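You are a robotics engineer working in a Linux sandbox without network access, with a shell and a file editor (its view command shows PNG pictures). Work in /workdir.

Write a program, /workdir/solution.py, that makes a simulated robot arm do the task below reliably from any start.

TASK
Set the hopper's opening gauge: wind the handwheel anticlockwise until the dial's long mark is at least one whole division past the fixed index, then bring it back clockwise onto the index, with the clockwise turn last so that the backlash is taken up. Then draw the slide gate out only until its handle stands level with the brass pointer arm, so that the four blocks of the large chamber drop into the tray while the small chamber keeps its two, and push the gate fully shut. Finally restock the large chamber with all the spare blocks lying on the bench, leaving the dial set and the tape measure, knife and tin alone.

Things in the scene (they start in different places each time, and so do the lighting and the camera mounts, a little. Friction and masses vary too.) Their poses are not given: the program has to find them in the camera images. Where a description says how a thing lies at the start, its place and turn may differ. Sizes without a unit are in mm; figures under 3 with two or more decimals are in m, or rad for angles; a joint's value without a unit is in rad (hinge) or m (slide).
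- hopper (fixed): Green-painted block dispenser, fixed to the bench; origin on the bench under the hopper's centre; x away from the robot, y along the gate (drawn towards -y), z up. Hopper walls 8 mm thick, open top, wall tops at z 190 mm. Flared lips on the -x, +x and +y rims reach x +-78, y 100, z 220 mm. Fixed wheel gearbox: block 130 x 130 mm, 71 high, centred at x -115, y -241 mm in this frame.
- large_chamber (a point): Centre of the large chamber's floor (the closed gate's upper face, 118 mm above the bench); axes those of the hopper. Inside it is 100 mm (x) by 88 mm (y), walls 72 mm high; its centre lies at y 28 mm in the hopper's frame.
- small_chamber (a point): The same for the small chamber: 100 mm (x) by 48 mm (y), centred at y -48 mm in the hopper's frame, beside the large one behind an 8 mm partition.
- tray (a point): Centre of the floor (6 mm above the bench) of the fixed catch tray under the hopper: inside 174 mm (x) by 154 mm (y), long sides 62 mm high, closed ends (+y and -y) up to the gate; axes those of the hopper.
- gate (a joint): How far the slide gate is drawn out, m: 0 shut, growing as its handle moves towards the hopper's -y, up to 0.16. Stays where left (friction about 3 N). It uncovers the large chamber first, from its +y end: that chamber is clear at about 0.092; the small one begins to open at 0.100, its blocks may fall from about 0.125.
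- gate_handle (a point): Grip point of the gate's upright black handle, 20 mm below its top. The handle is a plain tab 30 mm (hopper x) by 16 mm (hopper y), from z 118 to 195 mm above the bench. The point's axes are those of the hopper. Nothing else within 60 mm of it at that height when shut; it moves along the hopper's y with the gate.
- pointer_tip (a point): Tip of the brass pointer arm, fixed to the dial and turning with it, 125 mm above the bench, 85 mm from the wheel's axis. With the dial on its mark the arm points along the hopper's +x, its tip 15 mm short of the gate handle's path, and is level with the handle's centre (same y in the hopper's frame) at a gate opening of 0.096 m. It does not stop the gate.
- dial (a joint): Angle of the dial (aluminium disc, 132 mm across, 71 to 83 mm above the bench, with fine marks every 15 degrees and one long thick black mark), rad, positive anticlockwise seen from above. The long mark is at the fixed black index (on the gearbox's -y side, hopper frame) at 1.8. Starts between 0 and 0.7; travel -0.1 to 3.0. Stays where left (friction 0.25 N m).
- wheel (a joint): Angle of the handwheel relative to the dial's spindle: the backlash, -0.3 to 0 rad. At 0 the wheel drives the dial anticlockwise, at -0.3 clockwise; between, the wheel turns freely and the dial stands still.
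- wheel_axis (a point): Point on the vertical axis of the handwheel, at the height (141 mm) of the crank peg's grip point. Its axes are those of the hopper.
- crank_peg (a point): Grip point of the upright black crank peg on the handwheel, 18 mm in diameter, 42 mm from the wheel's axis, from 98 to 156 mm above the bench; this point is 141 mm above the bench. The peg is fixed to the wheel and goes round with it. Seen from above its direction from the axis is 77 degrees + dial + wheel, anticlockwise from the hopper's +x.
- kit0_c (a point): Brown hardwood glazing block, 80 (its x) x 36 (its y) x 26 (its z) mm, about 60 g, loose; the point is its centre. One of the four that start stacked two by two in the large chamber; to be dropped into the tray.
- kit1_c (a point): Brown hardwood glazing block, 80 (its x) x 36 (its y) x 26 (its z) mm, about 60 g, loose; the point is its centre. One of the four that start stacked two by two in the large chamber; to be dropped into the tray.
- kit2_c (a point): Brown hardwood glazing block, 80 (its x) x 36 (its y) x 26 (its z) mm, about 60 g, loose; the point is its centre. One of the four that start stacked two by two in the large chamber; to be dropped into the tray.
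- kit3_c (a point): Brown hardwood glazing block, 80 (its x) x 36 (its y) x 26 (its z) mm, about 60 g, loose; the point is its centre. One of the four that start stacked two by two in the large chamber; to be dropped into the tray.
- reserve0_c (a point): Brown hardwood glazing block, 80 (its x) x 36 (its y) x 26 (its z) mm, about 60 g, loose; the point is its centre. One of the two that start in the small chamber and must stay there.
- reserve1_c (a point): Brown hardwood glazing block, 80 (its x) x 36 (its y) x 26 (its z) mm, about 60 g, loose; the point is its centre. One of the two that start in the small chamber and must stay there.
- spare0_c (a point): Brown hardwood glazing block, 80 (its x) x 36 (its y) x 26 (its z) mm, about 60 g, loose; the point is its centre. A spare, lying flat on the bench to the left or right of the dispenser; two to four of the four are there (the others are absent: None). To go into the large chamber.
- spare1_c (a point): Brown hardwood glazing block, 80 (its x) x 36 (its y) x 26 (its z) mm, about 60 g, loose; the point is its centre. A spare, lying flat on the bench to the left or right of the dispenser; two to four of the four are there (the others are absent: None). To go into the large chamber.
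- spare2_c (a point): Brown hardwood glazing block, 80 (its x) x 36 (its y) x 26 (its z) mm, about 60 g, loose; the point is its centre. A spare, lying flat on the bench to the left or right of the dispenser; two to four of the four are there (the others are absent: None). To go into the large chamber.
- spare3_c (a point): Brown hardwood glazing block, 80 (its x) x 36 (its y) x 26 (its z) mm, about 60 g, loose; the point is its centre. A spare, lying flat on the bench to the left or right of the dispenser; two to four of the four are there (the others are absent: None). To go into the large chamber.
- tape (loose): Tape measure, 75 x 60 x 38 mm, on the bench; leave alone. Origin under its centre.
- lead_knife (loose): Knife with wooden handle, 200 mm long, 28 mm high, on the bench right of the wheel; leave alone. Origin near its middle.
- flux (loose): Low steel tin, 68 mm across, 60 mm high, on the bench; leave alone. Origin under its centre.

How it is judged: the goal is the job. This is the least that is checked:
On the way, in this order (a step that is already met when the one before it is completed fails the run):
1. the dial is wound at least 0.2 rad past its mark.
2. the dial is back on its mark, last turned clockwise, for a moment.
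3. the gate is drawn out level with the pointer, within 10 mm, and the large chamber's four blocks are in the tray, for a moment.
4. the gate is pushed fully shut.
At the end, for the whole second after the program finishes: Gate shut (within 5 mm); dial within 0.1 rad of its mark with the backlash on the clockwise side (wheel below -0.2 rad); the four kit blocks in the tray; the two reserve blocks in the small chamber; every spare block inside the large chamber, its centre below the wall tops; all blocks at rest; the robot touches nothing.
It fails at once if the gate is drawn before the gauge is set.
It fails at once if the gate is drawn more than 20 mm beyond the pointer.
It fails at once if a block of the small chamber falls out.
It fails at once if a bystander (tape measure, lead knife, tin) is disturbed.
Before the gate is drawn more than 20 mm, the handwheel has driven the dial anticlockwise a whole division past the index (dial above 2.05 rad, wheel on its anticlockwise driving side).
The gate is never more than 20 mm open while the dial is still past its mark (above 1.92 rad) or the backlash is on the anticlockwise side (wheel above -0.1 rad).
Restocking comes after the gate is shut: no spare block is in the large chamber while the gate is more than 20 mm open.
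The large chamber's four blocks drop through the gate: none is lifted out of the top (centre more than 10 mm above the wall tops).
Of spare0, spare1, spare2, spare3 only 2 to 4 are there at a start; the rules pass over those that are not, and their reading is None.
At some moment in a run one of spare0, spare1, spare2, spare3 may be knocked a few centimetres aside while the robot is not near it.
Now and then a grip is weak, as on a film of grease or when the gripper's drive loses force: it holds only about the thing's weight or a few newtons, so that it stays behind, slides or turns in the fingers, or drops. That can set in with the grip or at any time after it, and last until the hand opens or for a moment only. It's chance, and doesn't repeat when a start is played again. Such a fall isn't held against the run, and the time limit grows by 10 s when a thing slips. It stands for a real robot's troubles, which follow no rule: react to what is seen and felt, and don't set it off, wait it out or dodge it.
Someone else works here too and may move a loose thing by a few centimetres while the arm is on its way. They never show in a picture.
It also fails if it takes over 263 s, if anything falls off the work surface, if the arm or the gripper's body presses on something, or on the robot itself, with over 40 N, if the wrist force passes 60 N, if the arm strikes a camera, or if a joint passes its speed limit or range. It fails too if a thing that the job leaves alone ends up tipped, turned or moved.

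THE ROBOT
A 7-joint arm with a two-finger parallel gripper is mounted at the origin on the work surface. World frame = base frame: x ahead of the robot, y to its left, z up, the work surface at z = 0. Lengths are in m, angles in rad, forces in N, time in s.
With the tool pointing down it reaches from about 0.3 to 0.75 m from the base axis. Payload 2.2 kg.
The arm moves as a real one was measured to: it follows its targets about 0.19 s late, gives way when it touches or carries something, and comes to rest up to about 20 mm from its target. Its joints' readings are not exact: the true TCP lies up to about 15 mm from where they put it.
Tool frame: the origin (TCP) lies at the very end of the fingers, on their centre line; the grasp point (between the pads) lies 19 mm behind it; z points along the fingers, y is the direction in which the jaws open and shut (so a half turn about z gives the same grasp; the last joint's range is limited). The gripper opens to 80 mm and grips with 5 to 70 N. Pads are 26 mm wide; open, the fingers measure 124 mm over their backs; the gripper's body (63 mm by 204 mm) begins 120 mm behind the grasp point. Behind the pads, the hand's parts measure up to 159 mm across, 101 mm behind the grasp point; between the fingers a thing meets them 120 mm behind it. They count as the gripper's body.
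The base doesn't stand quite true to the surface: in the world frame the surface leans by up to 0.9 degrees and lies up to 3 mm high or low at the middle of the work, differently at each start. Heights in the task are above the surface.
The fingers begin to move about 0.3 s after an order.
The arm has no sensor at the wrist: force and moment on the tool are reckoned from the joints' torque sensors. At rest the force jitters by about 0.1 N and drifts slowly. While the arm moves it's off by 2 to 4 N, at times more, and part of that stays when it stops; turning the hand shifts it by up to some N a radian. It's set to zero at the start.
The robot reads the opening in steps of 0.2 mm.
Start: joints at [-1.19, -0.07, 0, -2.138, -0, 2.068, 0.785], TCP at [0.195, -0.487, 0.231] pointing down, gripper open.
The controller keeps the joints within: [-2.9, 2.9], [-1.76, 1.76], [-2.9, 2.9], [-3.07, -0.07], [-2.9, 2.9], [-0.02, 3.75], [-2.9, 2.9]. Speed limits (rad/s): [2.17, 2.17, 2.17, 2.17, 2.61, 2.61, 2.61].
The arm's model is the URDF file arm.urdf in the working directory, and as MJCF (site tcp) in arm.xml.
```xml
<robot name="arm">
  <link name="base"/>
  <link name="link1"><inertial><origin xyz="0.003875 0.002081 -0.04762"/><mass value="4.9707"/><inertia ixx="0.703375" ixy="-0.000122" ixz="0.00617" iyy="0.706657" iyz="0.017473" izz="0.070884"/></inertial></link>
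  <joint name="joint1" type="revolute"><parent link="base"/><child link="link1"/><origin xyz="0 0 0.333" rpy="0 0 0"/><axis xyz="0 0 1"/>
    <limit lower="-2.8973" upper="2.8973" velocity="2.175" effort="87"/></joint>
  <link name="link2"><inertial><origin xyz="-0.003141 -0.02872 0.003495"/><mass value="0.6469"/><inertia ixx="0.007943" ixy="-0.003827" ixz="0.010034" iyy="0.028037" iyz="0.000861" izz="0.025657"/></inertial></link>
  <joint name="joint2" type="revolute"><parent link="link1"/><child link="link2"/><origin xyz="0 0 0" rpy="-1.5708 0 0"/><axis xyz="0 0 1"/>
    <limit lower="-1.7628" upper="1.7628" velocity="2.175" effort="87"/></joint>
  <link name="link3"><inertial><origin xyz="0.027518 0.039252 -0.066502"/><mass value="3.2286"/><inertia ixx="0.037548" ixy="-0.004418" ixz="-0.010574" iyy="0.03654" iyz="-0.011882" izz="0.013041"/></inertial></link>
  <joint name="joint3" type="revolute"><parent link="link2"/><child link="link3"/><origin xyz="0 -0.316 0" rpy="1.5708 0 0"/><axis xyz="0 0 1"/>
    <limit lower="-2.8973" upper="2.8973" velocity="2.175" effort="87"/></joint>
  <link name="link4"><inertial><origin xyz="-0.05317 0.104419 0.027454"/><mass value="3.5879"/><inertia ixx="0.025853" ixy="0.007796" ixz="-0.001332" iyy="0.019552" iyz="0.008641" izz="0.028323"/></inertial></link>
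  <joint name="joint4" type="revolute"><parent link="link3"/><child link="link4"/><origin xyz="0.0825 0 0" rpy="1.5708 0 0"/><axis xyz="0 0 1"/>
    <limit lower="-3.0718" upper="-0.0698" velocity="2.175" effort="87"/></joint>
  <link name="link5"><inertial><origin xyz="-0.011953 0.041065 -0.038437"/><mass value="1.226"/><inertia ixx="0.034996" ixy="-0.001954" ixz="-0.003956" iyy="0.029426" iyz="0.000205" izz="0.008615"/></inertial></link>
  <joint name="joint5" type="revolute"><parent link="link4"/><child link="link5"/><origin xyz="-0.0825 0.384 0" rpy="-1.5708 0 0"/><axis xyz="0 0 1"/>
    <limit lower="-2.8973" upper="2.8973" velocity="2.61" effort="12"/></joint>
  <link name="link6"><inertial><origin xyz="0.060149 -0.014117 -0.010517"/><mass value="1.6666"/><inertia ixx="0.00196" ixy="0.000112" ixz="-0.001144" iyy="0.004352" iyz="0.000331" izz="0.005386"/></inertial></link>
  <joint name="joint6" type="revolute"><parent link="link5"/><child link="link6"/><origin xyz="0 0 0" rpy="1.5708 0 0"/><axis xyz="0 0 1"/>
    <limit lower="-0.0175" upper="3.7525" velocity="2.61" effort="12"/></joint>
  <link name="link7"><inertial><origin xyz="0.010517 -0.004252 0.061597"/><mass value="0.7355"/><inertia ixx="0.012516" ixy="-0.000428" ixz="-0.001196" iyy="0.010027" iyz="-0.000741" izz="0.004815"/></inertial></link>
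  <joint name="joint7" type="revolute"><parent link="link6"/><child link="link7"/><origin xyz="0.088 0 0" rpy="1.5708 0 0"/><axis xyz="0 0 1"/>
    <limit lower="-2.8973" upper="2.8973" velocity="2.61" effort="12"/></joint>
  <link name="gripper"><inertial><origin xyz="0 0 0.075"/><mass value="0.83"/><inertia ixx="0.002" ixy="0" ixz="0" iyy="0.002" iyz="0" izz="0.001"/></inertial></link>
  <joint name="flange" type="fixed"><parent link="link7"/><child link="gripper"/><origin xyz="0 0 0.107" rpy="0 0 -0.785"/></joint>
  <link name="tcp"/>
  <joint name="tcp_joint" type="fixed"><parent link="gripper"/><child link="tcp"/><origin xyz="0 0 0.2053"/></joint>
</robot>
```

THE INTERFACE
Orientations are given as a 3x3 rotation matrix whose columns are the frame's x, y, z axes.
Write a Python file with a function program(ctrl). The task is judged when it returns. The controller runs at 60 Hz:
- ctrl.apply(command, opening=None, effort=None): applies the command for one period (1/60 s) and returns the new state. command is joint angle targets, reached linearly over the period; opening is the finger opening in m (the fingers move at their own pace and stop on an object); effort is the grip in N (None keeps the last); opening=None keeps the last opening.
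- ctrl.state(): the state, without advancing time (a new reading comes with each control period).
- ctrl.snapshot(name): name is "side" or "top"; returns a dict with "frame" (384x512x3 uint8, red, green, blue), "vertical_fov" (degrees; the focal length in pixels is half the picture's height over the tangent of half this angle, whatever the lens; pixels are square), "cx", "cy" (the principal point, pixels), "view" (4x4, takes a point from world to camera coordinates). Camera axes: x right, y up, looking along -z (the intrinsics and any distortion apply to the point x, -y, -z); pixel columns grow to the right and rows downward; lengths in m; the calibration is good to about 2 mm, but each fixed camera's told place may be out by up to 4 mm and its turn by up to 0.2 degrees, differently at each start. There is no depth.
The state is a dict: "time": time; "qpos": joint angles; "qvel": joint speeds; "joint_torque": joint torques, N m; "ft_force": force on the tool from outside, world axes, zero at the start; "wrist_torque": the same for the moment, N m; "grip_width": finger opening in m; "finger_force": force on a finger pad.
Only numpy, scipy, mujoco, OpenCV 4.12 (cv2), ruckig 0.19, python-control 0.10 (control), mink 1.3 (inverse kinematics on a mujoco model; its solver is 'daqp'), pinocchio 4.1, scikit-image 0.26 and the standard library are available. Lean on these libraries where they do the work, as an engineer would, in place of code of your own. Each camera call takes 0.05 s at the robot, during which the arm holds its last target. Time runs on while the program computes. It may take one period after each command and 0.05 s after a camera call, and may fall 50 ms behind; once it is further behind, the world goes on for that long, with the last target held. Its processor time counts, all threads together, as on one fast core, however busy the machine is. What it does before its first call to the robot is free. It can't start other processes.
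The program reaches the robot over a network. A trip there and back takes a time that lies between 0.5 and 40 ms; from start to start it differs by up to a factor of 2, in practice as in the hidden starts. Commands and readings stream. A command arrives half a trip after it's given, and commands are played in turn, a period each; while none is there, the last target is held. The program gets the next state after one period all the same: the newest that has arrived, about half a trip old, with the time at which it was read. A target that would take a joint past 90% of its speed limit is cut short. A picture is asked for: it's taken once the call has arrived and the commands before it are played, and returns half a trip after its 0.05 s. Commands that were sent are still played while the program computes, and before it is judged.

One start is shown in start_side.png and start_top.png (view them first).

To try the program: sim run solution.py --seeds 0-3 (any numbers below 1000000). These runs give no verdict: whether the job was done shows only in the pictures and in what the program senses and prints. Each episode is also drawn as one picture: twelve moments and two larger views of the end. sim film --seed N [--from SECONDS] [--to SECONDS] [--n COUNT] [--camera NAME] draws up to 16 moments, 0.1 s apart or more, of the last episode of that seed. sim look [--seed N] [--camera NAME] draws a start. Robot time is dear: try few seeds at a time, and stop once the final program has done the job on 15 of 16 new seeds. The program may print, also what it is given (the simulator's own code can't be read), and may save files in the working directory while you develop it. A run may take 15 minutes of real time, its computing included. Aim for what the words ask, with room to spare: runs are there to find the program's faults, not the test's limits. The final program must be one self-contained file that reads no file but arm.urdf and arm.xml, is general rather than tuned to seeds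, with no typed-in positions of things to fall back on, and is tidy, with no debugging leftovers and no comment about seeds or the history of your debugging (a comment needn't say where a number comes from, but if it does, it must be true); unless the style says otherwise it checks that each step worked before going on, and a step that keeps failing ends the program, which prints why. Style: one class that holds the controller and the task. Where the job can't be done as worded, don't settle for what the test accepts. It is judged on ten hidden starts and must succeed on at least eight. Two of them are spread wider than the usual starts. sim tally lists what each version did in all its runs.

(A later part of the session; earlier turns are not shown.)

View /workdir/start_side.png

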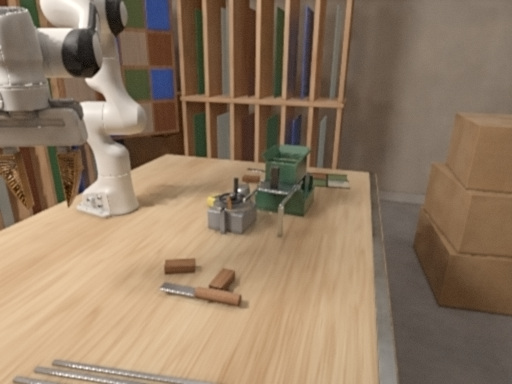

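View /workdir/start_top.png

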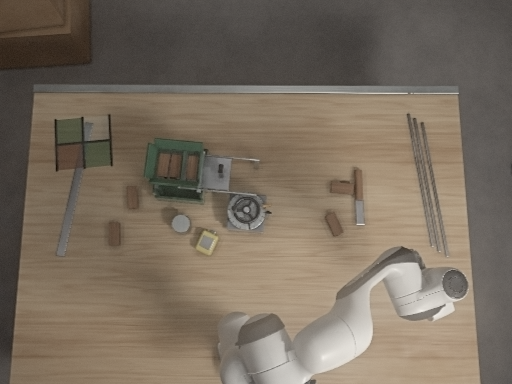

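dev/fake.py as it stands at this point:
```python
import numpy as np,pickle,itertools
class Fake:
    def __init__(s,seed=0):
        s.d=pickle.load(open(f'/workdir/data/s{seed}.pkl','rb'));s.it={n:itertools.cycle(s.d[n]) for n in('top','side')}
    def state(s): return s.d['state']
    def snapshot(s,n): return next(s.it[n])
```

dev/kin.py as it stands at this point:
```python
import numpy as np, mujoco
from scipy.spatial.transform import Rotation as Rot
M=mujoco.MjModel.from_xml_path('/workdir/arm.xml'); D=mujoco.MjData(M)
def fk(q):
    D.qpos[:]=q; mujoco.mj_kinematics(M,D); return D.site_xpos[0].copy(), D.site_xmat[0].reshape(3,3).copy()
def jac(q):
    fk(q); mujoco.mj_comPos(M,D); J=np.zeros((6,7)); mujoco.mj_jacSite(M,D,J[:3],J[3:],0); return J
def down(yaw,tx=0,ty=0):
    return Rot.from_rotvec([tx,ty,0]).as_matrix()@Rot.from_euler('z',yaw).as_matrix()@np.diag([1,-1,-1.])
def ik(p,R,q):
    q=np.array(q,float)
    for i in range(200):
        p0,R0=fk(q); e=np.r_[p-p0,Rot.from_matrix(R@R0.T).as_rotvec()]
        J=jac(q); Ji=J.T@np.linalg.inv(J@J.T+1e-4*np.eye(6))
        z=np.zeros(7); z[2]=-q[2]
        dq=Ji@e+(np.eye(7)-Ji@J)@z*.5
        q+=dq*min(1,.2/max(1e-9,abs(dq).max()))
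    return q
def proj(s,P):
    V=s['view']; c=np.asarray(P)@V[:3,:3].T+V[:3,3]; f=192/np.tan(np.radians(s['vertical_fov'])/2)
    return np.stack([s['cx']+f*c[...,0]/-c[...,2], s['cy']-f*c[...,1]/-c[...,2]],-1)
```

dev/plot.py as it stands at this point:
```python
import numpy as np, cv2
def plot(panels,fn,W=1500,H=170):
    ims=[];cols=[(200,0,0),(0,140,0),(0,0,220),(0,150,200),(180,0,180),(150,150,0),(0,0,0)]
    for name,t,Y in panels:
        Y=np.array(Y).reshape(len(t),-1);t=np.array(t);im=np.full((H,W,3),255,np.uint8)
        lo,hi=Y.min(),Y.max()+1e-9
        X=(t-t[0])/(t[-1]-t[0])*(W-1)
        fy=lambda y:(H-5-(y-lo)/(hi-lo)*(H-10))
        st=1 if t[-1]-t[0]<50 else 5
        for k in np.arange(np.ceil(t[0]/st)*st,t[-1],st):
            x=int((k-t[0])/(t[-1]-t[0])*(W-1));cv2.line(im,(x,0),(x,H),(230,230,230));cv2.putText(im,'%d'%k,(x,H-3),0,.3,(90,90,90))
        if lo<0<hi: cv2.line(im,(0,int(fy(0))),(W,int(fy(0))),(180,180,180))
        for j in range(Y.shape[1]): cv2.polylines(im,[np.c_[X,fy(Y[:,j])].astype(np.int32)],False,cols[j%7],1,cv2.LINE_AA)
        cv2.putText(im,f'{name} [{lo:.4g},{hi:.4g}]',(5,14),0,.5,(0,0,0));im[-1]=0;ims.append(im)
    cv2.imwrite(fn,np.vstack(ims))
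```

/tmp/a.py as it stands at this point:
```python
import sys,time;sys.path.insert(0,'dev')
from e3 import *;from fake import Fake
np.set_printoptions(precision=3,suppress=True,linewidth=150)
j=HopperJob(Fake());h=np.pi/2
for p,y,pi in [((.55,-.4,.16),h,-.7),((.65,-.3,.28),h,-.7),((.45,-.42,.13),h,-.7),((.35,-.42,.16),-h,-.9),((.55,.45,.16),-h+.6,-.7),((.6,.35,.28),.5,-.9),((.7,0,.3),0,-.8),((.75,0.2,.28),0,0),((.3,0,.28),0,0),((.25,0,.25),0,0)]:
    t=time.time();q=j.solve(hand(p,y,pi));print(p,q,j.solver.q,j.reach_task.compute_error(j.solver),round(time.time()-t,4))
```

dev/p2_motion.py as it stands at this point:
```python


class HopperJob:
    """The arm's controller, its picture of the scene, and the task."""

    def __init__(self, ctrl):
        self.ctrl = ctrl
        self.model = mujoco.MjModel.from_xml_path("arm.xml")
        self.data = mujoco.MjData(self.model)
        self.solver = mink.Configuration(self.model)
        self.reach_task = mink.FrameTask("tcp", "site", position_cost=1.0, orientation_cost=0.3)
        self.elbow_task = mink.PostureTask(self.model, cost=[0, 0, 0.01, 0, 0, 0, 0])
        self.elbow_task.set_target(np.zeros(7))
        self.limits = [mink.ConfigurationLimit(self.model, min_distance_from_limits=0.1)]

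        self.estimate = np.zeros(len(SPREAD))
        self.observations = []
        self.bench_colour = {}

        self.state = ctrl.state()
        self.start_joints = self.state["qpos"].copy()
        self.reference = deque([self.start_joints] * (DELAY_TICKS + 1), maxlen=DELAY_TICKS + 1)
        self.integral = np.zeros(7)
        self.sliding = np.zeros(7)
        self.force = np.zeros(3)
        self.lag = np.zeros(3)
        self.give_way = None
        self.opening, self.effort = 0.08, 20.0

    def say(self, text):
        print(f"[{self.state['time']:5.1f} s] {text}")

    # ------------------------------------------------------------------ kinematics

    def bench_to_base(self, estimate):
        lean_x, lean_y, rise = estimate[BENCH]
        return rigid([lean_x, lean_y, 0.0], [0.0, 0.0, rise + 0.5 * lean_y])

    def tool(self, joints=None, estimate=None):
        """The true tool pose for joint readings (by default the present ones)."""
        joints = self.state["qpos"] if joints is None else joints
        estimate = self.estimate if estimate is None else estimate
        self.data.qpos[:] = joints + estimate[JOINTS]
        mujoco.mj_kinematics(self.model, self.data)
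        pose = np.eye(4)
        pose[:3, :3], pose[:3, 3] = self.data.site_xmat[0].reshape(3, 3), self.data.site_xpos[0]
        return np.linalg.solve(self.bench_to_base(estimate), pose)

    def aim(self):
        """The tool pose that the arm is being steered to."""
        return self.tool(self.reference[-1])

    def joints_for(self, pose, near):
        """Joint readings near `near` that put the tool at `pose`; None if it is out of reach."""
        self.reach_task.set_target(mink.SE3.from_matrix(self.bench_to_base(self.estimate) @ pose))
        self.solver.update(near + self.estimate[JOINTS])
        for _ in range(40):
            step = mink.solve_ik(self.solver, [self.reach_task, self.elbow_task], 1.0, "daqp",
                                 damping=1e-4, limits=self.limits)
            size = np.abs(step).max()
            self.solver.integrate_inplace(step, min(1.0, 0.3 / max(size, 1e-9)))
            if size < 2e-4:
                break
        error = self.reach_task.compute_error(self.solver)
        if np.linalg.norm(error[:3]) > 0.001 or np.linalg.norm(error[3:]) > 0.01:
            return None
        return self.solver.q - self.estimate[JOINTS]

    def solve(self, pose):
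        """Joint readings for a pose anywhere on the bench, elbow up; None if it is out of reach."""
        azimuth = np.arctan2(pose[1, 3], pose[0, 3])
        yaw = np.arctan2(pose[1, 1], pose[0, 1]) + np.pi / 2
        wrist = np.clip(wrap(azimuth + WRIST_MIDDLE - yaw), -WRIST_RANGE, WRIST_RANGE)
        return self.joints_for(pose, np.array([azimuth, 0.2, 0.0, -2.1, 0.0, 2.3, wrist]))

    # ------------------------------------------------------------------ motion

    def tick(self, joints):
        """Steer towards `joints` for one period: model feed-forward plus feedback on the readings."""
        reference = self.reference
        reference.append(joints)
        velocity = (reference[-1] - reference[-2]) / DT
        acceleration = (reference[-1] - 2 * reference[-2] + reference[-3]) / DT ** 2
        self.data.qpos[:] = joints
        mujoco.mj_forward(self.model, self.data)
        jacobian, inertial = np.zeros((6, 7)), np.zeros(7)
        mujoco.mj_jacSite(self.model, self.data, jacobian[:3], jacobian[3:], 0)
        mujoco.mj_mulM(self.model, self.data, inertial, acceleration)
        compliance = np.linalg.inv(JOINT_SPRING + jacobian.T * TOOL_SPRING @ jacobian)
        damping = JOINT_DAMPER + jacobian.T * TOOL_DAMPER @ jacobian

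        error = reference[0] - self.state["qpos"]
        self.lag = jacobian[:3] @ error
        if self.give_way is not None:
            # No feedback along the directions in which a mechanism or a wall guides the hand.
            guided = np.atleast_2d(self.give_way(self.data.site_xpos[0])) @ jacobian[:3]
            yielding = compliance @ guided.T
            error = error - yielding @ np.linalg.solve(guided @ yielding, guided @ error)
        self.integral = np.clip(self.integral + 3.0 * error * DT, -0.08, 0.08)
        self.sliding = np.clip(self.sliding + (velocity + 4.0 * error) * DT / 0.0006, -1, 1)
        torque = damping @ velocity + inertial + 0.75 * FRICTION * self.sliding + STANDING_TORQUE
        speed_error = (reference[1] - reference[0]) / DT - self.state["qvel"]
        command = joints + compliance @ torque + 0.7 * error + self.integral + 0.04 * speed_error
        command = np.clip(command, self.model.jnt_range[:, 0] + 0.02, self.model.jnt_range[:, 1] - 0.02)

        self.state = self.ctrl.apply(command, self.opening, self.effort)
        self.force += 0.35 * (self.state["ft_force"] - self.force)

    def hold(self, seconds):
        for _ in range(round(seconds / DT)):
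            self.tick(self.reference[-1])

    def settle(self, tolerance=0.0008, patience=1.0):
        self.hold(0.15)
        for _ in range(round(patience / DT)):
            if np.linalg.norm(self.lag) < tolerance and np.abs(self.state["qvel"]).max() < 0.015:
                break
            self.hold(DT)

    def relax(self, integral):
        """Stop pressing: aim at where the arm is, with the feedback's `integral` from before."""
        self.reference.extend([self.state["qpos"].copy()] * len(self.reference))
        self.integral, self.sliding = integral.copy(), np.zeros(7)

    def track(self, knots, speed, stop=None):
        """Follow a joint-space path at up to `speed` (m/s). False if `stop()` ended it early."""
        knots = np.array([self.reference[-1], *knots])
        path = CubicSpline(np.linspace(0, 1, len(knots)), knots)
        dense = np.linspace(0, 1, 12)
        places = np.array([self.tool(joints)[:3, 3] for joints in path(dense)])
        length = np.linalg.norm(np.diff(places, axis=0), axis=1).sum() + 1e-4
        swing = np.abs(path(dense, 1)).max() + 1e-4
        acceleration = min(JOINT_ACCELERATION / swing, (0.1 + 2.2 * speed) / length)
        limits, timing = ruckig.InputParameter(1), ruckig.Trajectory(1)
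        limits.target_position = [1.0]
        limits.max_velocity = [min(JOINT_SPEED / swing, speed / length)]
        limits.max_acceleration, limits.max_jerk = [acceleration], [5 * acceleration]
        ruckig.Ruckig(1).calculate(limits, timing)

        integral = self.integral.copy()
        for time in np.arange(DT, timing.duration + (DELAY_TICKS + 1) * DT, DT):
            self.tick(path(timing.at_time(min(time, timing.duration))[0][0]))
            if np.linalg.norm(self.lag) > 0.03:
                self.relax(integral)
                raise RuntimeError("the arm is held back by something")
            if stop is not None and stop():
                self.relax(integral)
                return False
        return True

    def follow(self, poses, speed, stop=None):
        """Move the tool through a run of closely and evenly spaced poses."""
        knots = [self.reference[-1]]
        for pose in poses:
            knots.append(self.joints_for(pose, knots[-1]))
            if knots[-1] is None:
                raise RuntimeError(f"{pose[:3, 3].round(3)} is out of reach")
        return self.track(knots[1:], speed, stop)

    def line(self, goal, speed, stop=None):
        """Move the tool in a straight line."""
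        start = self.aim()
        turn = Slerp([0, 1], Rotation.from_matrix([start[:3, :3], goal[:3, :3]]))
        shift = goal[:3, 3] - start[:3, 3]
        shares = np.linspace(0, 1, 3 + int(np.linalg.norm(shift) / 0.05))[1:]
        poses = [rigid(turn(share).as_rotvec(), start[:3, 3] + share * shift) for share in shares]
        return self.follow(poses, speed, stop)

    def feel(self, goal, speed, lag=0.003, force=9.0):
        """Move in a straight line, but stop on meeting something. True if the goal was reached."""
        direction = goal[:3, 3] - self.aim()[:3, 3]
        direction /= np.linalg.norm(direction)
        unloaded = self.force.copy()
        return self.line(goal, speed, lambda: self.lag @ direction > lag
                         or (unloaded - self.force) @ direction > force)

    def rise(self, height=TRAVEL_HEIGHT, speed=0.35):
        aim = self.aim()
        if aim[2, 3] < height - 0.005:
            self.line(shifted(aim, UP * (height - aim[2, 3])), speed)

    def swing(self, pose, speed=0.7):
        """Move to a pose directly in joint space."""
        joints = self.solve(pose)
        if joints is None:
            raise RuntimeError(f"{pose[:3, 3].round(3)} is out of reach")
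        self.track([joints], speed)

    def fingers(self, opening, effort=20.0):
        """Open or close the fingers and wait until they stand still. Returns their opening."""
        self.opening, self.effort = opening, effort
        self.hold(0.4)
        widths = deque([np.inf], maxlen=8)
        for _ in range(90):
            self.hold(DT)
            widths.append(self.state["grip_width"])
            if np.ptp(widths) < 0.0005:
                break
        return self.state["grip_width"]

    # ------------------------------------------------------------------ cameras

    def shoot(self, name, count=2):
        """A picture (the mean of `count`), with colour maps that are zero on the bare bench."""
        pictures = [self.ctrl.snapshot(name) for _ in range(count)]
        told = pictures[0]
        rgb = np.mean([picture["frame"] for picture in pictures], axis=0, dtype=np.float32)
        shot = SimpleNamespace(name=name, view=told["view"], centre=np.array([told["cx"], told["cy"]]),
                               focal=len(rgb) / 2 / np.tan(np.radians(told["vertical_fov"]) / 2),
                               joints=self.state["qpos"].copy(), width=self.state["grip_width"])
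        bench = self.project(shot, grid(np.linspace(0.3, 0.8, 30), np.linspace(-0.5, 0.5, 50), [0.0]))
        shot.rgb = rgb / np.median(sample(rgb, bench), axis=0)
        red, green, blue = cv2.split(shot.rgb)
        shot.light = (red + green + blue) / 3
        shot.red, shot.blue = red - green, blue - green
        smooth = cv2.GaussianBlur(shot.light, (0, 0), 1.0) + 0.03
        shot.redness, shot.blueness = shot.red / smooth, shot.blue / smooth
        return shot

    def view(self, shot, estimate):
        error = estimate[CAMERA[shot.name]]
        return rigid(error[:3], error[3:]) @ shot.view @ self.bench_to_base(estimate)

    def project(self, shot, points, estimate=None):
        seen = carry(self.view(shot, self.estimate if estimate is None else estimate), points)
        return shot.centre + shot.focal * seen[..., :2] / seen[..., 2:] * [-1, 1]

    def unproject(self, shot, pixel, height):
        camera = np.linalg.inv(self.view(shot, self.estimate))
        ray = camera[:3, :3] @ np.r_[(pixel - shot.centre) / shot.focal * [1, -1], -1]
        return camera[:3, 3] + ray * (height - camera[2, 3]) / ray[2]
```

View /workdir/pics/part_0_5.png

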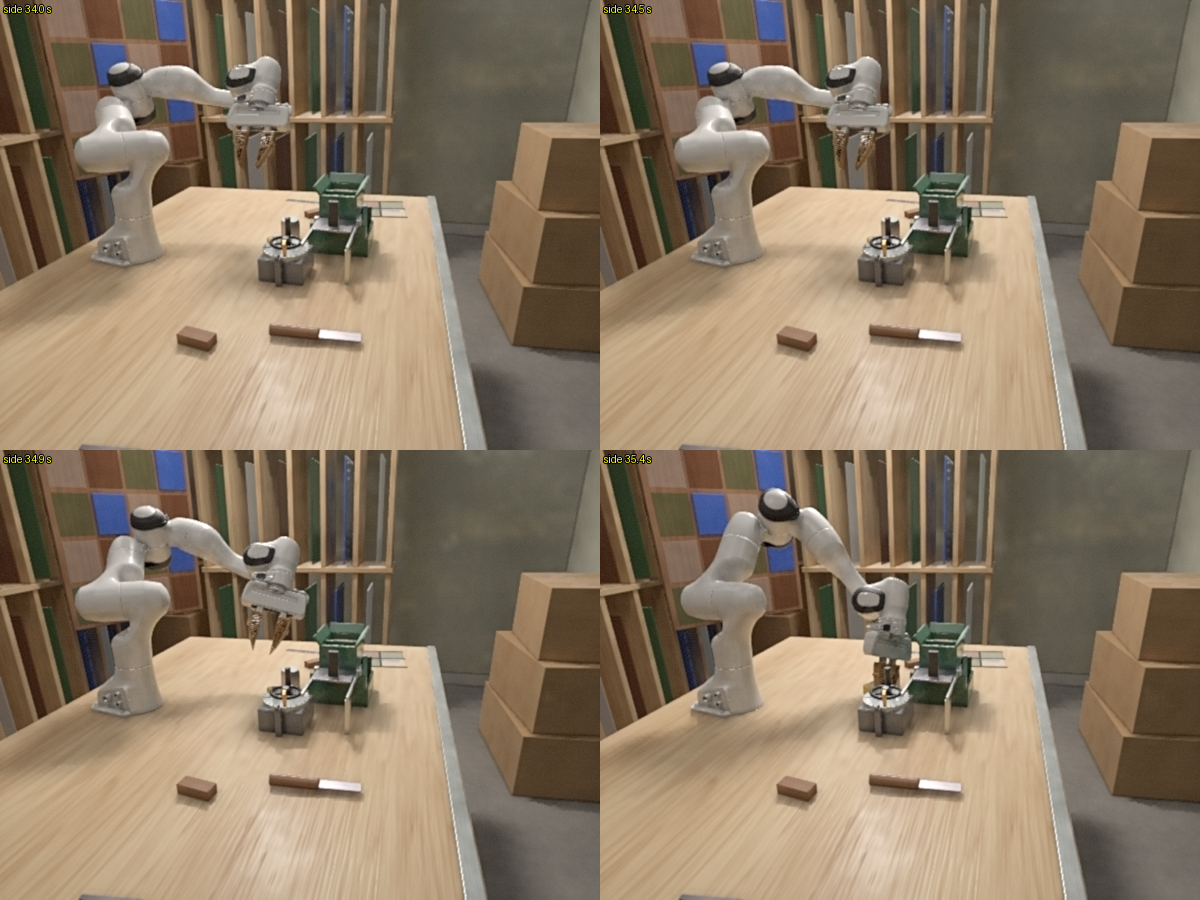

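```bash
cd /workdir; python - <<'E'
import re
s=open('dev/p2_motion.py').read()
a=s.index('    def swing(');b=s.index('    def fingers(')
s=s[:a]+'''    def swing(self, joints, speed=0.7, stop=None):
        """Move through joint space, never dipping below the straight path's height."""
        start = self.reference[-1]
        heights = self.tool(start)[2, 3], self.tool(joints)[2, 3]
        knots = []
        for share in np.linspace(0, 1, 7)[1:]:
            knot = start + share * (joints - start)
            pose = self.tool(knot)
            dip = np.interp(share, [0, 1], heights) - pose[2, 3]
            raised = self.joints_for(shifted(pose, UP * dip), knot) if dip > 0.001 else None
            knots.append(knot if raised is None else raised)
        return self.track(knots, speed, stop)

'''+s[b:]
open('dev/p2_motion.py','w').write(s)
E
cat dev/p1_head.py dev/p2_motion.py > dev/core.py; cat > dev/design.py <<'E'
import sys,time;sys.path.insert(0,'dev')
from core import *;from fake import Fake
np.set_printoptions(precision=2,suppress=True,linewidth=150)
j=HopperJob(Fake());h=np.pi/2;top=j.shoot('top');side=j.shoot('side')
def Jn(f):
    x=np.zeros(25);f0=np.atleast_1d(f(x));return np.array([(np.atleast_1d(f(x+np.eye(25)[i]*1e-5))-f0)/1e-5 for i in range(25)]).T
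def see(s,q,sig): return Jn(lambda x:j.project(s,carry(j.tool(q,x),[0,0,-.03]),x))/sig
def tch(q): return Jn(lambda x:j.tool(q,x)[2,3])/.0006
W=[]
for p in [(.4,-.4,.01),(.6,-.35,.01),(.4,.35,.01),(.58,.35,.01),(.6,.17,.19),(.48,-.1,.14)]:
    q=j.solve(hand(p,0.));Jt=Jn(lambda x:j.tool(q,x)[:3,3]);u=j.project(top,p)
    def obj(x):
        j.estimate=x;r=j.unproject(top,u,p[2]);j.estimate=np.zeros(25);return r
    W.append(Jt-Jn(obj))
W=np.vstack(W)
def err(rows):
    A=np.vstack(rows+[np.diag(1/SPREAD)]);C=np.linalg.inv(A.T@A);return np.sqrt(np.diag(W@C@W.T)).reshape(-1,3)*1000
def visible(q):
    T=j.tool(q);P=j.data.xpos.copy();tip=carry(T,[[0,y,z] for y in(-.04,.04) for z in(0,-.06)]);cam=np.linalg.inv(top.view)[:3,3]
    B=[(P[a]+(P[b]-P[a])*u,.075) for a,b in((2,3),(3,4),(4,5),(5,7)) for u in np.linspace(0,1,6)]+[(carry(T,[0,y,-.17]),.036) for y in np.linspace(-.08,.08,5)]+[(carry(T,[0,0,z]),.052) for z in(-.25,-.3,-.37)]
    for t in tip:
        d=(t-cam)/np.linalg.norm(t-cam)
        for c,r in B:
            if np.linalg.norm(np.cross(c-cam,d))<r: return False
    return abs(T[:3,0]@d)>.55
g=np.random.default_rng(0);C=[]
while len(C)<400:
    q=np.array([g.uniform(-1.2,1.2),g.uniform(-.5,.6),0,g.uniform(-2.7,-1.5),g.uniform(-1,1),g.uniform(1.5,3.5),g.uniform(-1.2,2.4)]);T=j.tool(q)
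    u=j.unproject(top,j.project(top,T[:3,3]),0)
    if .28<T[2,3]<.4 and T[2,2]<-.4 and .2<u[0]<.8 and abs(u[1])<.55 and (u[0]<.3 or u[1]<-.2 or u[1]>.4) and visible(q): C.append((q,see(top,q,.25),T[:3,3],see(side,q,.6)))
for name,TS in (('2touch',[(.3,-.45),(.3,.45)]),('3touch',[(.3,-.45),(.6,-.45),(.3,.45)]),('2b',[(.55,-.45),(.28,.4)])):
  for us in (0,1):
    rows=[]
    for p in TS:
        rows.append(tch(j.solve(hand((*p,0),0))))
        if us: rows.append(see(side,j.solve(hand((*p,.05),h)),.4))
    print(name,'side',us)
    for k in range(5):
        c=min(C,key=lambda c:(err(rows+[c[1]])**2).sum());rows.append(c[1]);e=err(rows);print('  ',c[0],c[2],np.sqrt((e**2).mean(0)),e.max(0))
E
python dev/design.py
```

```text
2touch side 0
   [-0.02  0.28  0.   -1.54 -0.69  1.83 -0.13] [ 0.66 -0.19  0.35] [2.6  2.45 2.03] [3.43 3.25 2.73]
   [ 0.95  0.14  0.   -1.6  -0.43  1.72  0.03] [0.45 0.42 0.36] [1.66 1.59 1.94] [1.86 2.23 2.64]
   [-0.52  0.34  0.   -1.62  0.81  1.98  1.8 ] [ 0.69 -0.19  0.3 ] [1.06 1.05 1.89] [1.22 1.38 2.58]
   [-0.61 -0.25  0.   -2.05 -0.64  1.62 -0.07] [ 0.25 -0.4   0.39] [0.98 0.94 1.8 ] [1.09 1.19 2.42]
   [-0.64  0.31  0.   -2.09 -0.13  3.45  1.11] [ 0.66 -0.46  0.3 ] [0.89 0.88 1.74] [1.03 1.17 2.34]
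2touch side 1
   [-0.12  0.19  0.   -1.72 -0.57  1.75 -0.07] [ 0.56 -0.23  0.3 ] [1.84 1.97 1.9 ] [2.33 2.52 2.56]
   [ 1.16  0.19  0.   -1.84 -0.87  1.59 -0.08] [0.42 0.38 0.31] [1.4  1.27 1.88] [1.53 1.66 2.54]
   [-0.52  0.34  0.   -1.62  0.81  1.98  1.8 ] [ 0.69 -0.19  0.3 ] [0.98 0.95 1.81] [1.09 1.19 2.45]
   [ 0.54 -0.38  0.   -2.19  0.72  1.55  1.34] [0.22 0.37 0.4 ] [0.91 0.88 1.73] [1.05 1.14 2.33]
   [-0.61 -0.25  0.   -2.05 -0.64  1.62 -0.07] [ 0.25 -0.4   0.39] [0.86 0.83 1.7 ] [0.97 1.05 2.26]
3touch side 0
   [-0.02  0.28  0.   -1.54 -0.69  1.83 -0.13] [ 0.66 -0.19  0.35] [2.59 2.38 0.74] [3.41 3.15 0.95]
   [ 1.12 -0.04  0.   -1.99 -0.59  1.89 -0.42] [0.37 0.42 0.31] [1.67 1.5  0.71] [1.86 2.12 0.89]
   [-0.52  0.34  0.   -1.62  0.81  1.98  1.8 ] [ 0.69 -0.19  0.3 ] [1.03 1.   0.71] [1.19 1.35 0.88]
   [-0.52  0.08  0.   -2.09 -1.    1.53  0.19] [ 0.25 -0.45  0.31] [0.91 0.87 0.7 ] [1.07 1.12 0.87]
   [ 0.6   0.11  0.   -2.21  0.7   3.31  0.08] [0.66 0.34 0.31] [0.84 0.81 0.69] [0.99 1.1  0.86]
3touch side 1
   [-0.12  0.19  0.   -1.72 -0.57  1.75 -0.07] [ 0.56 -0.23  0.3 ] [1.75 1.78 0.71] [2.24 2.39 0.9 ]
   [ 0.71 -0.16  0.   -2.52  0.07  3.36  0.73] [0.52 0.43 0.35] [1.17 1.26 0.7 ] [1.35 1.84 0.88]
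   [-1.18  0.19  0.   -1.75  0.56  1.63 -1.03] [ 0.35 -0.43  0.28] [0.97 0.88 0.69] [1.2  1.07 0.86]
   [ 0.36  0.36  0.   -1.59  0.76  1.63  0.83] [0.48 0.41 0.29] [0.86 0.76 0.68] [1.   0.89 0.86]
   [-0.19  0.34  0.   -1.7  -0.99  2.11 -0.09] [ 0.67 -0.32  0.29] [0.79 0.72 0.68] [0.93 0.88 0.86]
2b side 0
   [-0.02  0.28  0.   -1.54 -0.69  1.83 -0.13] [ 0.66 -0.19  0.35] [2.6  2.4  1.53] [3.42 3.2  2.41]
   [ 1.12 -0.04  0.   -1.99 -0.59  1.89 -0.42] [0.37 0.42 0.31] [1.7  1.51 1.51] [1.87 2.16 2.4 ]
   [-0.52  0.34  0.   -1.62  0.81  1.98  1.8 ] [ 0.69 -0.19  0.3 ] [1.05 1.02 1.49] [1.19 1.43 2.37]
   [-0.52  0.08  0.   -2.09 -1.    1.53  0.19] [ 0.25 -0.45  0.31] [0.94 0.9  1.47] [1.07 1.2  2.35]
   [-0.64  0.31  0.   -2.09 -0.13  3.45  1.11] [ 0.66 -0.46  0.3 ] [0.88 0.84 1.46] [1.06 1.04 2.32]
2b side 1
   [-0.12  0.19  0.   -1.72 -0.57  1.75 -0.07] [ 0.56 -0.23  0.3 ] [1.8  1.98 1.49] [2.27 2.53 2.34]
   [ 0.52  0.04  0.   -2.21 -0.15  3.2   1.17] [0.64 0.39 0.36] [1.22 1.51 1.47] [1.4  2.43 2.32]
   [-1.18  0.19  0.   -1.75  0.56  1.63 -1.03] [ 0.35 -0.43  0.28] [1.01 0.93 1.45] [1.23 1.09 2.31]
   [ 0.36  0.36  0.   -1.59  0.76  1.63  0.83] [0.48 0.41 0.29] [0.9  0.83 1.45] [1.02 1.07 2.3 ]
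   [-0.64  0.31  0.   -2.09 -0.13  3.45  1.11] [ 0.66 -0.46  0.3 ] [0.84 0.78 1.44] [1.   0.95 2.28]
```

```bash
cd /workdir; cat > dev/e3_tail.py <<'E'

def program(ctrl):
    import pickle
    j=HopperJob(ctrl);shots=[];touch=[];log=[]
    t0=j.tick
    def tick(q):
        t0(q);log.append((j.state,j.lag.copy(),j.force.copy()))
    j.tick=tick
    def shot(): j.settle();shots.append({n:vars(j.shoot(n)) for n in('top','side')})
    shot();j.opening=.05;h=np.pi/2
    def tch(p,y):
        j.swing(j.solve(hand((*p,.25),y)));j.line(hand((*p,.04),y),.3);shot();j.feel(shifted(j.aim(),UP*-.07),.025);touch.append(j.state['qpos'].copy());j.say(str(j.tool()[:3,3]));j.rise(.25)
    try:
        tch((.25,-.5),0);tch((.58,-.46),.4)
        for q in [[-1.18,.19,0,-1.75,.56,1.63,-1.03],[-.52,.08,0,-2.09,-1,1.53,.19],[-.64,.31,0,-2.09,-.13,3.45,1.11],[-.52,.34,0,-1.62,.81,1.98,1.8],[-.02,.28,0,-1.54,-.69,1.83,-.13],[0,.2,0,-2.1,0,3.2,.8],[.6,.11,0,-2.21,.7,3.31,.08],[.36,.36,0,-1.59,.76,1.63,.83],[.54,-.3,0,-2.19,.72,1.55,1.34],[1.3,-.04,0,-1.99,-.59,1.89,-.2]]:
            j.swing(np.array(q));shot()
        tch((.22,.42),h+.2);tch((.3,0),h)
    finally:
        for s in shots:
            for c in s.values():
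                for k in('light','red','blue','redness','blueness'):del c[k]
        pickle.dump((log,shots,touch),open('data/e3.pkl','wb'))
E
cat dev/core.py dev/e3_tail.py > dev/e3.py; for s in 5 7; do sim run dev/e3.py --seeds $s; mv data/e3.pkl data/e3_$s.pkl; done;  cat > /tmp/a.py <<'E'
import sys;sys.path.insert(0,'dev')
from kin import *;from plot import *;import pickle
tiles=[];P=[]
for sd in (5,7):
  log,shots,touch=pickle.load(open(f'data/e3_{sd}.pkl','rb'))
  t=np.array([l[0]['time'] for l in log]);e=np.array([l[1] for l in log]);F=np.array([l[2] for l in log])
  P+=[('ecart',t,e),('F',t,F),('z',t,[fk(l[0]['qpos'])[0][2] for l in log])]
  for i,im in enumerate(shots[1:]):
        s=im['top' if 2<=i<12 else 'side'];p,R=fk(s['joints']);c=dict(view=s['view'],cx=s['centre'][0],cy=s['centre'][1],vertical_fov=np.degrees(2*np.arctan(192/s['focal'])))
        a=(s['rgb']*[150,135,112]).clip(0,255)[:,:,::-1].astype('uint8');u=proj(c,p);c0=proj(c,p-R[:,2]*.05)
        k=3 ;A=np.array([[k,0,110-k*c0[0]],[0,k,110-k*c0[1]]]);b=cv2.warpAffine(a,A,(220,220),flags=cv2.INTER_CUBIC)
        cv2.circle(b,tuple((A@np.r_[u,1]).astype(int)),2,(0,0,255),-1);tiles.append(b)
plot(P,'/tmp/p.png',H=170)
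cv2.imwrite('/tmp/h.png',np.vstack([np.hstack(tiles[i*7:i*7+7]) for i in range(4)]))
E
rm /tmp/p.png /tmp/h.png; python /tmp/a.py
```

View /tmp/p.png

View /tmp/h.png

```text
seed 5: stopped at 55.80 s: the program stopped with an error, or used up its computing time (55.8 s)
  peaks (forces smoothed over 0.04 s; joint_speed as a share of its limit): {'wrist_N': 8.46, 'joint_speed': 0.61}; upsets: ['spare3 knocked at 54.2 s']
  printed:
    Traceback (most recent call last):
      File "/workdir/dev/e3.py", line 400, in program
        tch((.22,.42),h+.2);tch((.3,0),h)
                            ~~~^^^^^^^^^^
      File "/workdir/dev/e3.py", line 395, in tch
        j.swing(j.solve(hand((*p,.25),y)));j.line(hand((*p,.04),y),.3);shot();j.feel(shifted(j.aim(),UP*-.07),.025);touch.append(j.state['qpos'].copy());j.say(str(j.tool()[:3,3]));j.rise(.25)
                                           ~~~~~~^^^^^^^^^^^^^^^^^^^^^
      File "/workdir/dev/e3.py", line 313, in line
        return self.follow(poses, speed, stop)
               ~~~~~~~~~~~^^^^^^^^^^^^^^^^^^^^
      File "/workdir/dev/e3.py", line 303, in follow
        raise RuntimeError(f"{pose[:3, 3].round(3)} is out of reach")
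    RuntimeError: [0.3  0.   0.11] is out of reach
    
    During handling of the above exception, another exception occurred:
    
    Traceback (most recent call last):
      File "/workdir/dev/e3.py", line 405, in program
        pickle.dump((log,shots,touch),open('data/e3.pkl','wb'))
        ~~~~~~~~~~~^^^^^^^^^^^^^^^^^^^^^^^^^^^^^^^^^^^^^^^^^^^^
    OSError: [Errno 27] File too large
    [  6.3 s] [ 0.24995896 -0.49984917 -0.00309207]
    [ 14.0 s] [ 0.580378   -0.45888617 -0.00101454]
    [ 52.8 s] [0.22009366 0.42013733 0.00812341]
seed 5 drawn, picture: /workdir/pics/film_24_5.png
1 run
seed 7: stopped at 55.58 s: the program stopped with an error, or used up its computing time (55.58 s)
  peaks (forces smoothed over 0.04 s; joint_speed as a share of its limit): {'wrist_N': 8.75, 'joint_speed': 0.6}; upsets: ['spare2 knocked at 29.2 s']
  printed:
    Traceback (most recent call last):
      File "/workdir/dev/e3.py", line 400, in program
        tch((.22,.42),h+.2);tch((.3,0),h)
                            ~~~^^^^^^^^^^
      File "/workdir/dev/e3.py", line 395, in tch
        j.swing(j.solve(hand((*p,.25),y)));j.line(hand((*p,.04),y),.3);shot();j.feel(shifted(j.aim(),UP*-.07),.025);touch.append(j.state['qpos'].copy());j.say(str(j.tool()[:3,3]));j.rise(.25)
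                                           ~~~~~~^^^^^^^^^^^^^^^^^^^^^
      File "/workdir/dev/e3.py", line 313, in line
        return self.follow(poses, speed, stop)
               ~~~~~~~~~~~^^^^^^^^^^^^^^^^^^^^
      File "/workdir/dev/e3.py", line 303, in follow
        raise RuntimeError(f"{pose[:3, 3].round(3)} is out of reach")
    RuntimeError: [0.3  0.   0.11] is out of reach
    
    During handling of the above exception, another exception occurred:
    
    Traceback (most recent call last):
      File "/workdir/dev/e3.py", line 405, in program
        pickle.dump((log,shots,touch),open('data/e3.pkl','wb'))
        ~~~~~~~~~~~^^^^^^^^^^^^^^^^^^^^^^^^^^^^^^^^^^^^^^^^^^^^
    OSError: [Errno 27] File too large
    [  6.3 s] [ 0.2500245  -0.49985667 -0.00253256]
    [ 13.8 s] [ 0.57947691 -0.45998729  0.00204552]
    [ 52.6 s] [0.21999633 0.42016809 0.00792006]
seed 7 drawn, picture: /workdir/pics/film_25_7.png
1 run
Traceback (most recent call last):
  File "/tmp/a.py", line 5, in <module>
    log,shots,touch=pickle.load(open(f'data/e3_{sd}.pkl','rb'))
                    ~~~~~~~~~~~^^^^^^^^^^^^^^^^^^^^^^^^^^^^^^^^
_pickle.UnpicklingError: pickle data was truncated
```

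```text
The path /tmp/p.png does not exist. Please provide a valid path.
```

```text
The path /tmp/h.png does not exist. Please provide a valid path.
```

```bash
cd /workdir; ls -l data/e3*; cat > /tmp/b.py <<'E'
import pickle,numpy as np
for sd in (5,7):
    u=pickle._Unpickler(open(f'data/e3_{sd}.pkl','rb'))
    try:u.load()
    except Exception as e: print(type(e))
    ms=u.metastack+[u.stack]
    print([[type(x).__name__ for x in m[:4]]+[len(m)] for m in ms])
    log=ms[0][0];shots=[x for x in ms[1] if isinstance(x,dict) and 'side' in x]
    print(len(log),len(shots))
    t=np.array([l[0]['time'] for l in log])
    touch=[log[np.argmin(abs(t-x))][0]['qpos'] for x in {5:(6.3,14.0,52.8),7:(6.3,13.8,52.6)}[sd]]
    pickle.dump((log,shots,touch),open(f'data/e3b_{sd}.pkl','wb'))
E
python /tmp/b.py; sed -i 's/e3_{sd}/e3b_{sd}/; s/^cv2.imwrite/tiles+=[b*0]*28\ncv2.imwrite/' /tmp/a.py; python /tmp/a.py; sed -i 's/min_distance_from_limits=0.1/min_distance_from_limits=0.04/' dev/p2_motion.py
```

View /tmp/p.png

View /tmp/h.png

```text
-rw-r--r-- 1 agent agent 67108864 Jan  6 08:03 data/e3_5.pkl
-rw-r--r-- 1 agent agent 67108864 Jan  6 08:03 data/e3_7.pkl
<class 'EOFError'>
[['list', 'list', 2], ['dict', 'dict', 'dict', 'dict', 14], ['str', 'dict', 'str', 'dict', 4], ['str', 'str', 'str', 'ndarray', 14], ['int', 'tuple', 'Float32DType', 'bool', 5]]
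3169 13
<class 'EOFError'>
[['list', 'list', 2], ['dict', 'dict', 'dict', 'dict', 14], ['str', 'dict', 'str', 'dict', 4], ['str', 'str', 'str', 'ndarray', 14], ['int', 'tuple', 'Float32DType', 'bool', 5]]
3157 13
```

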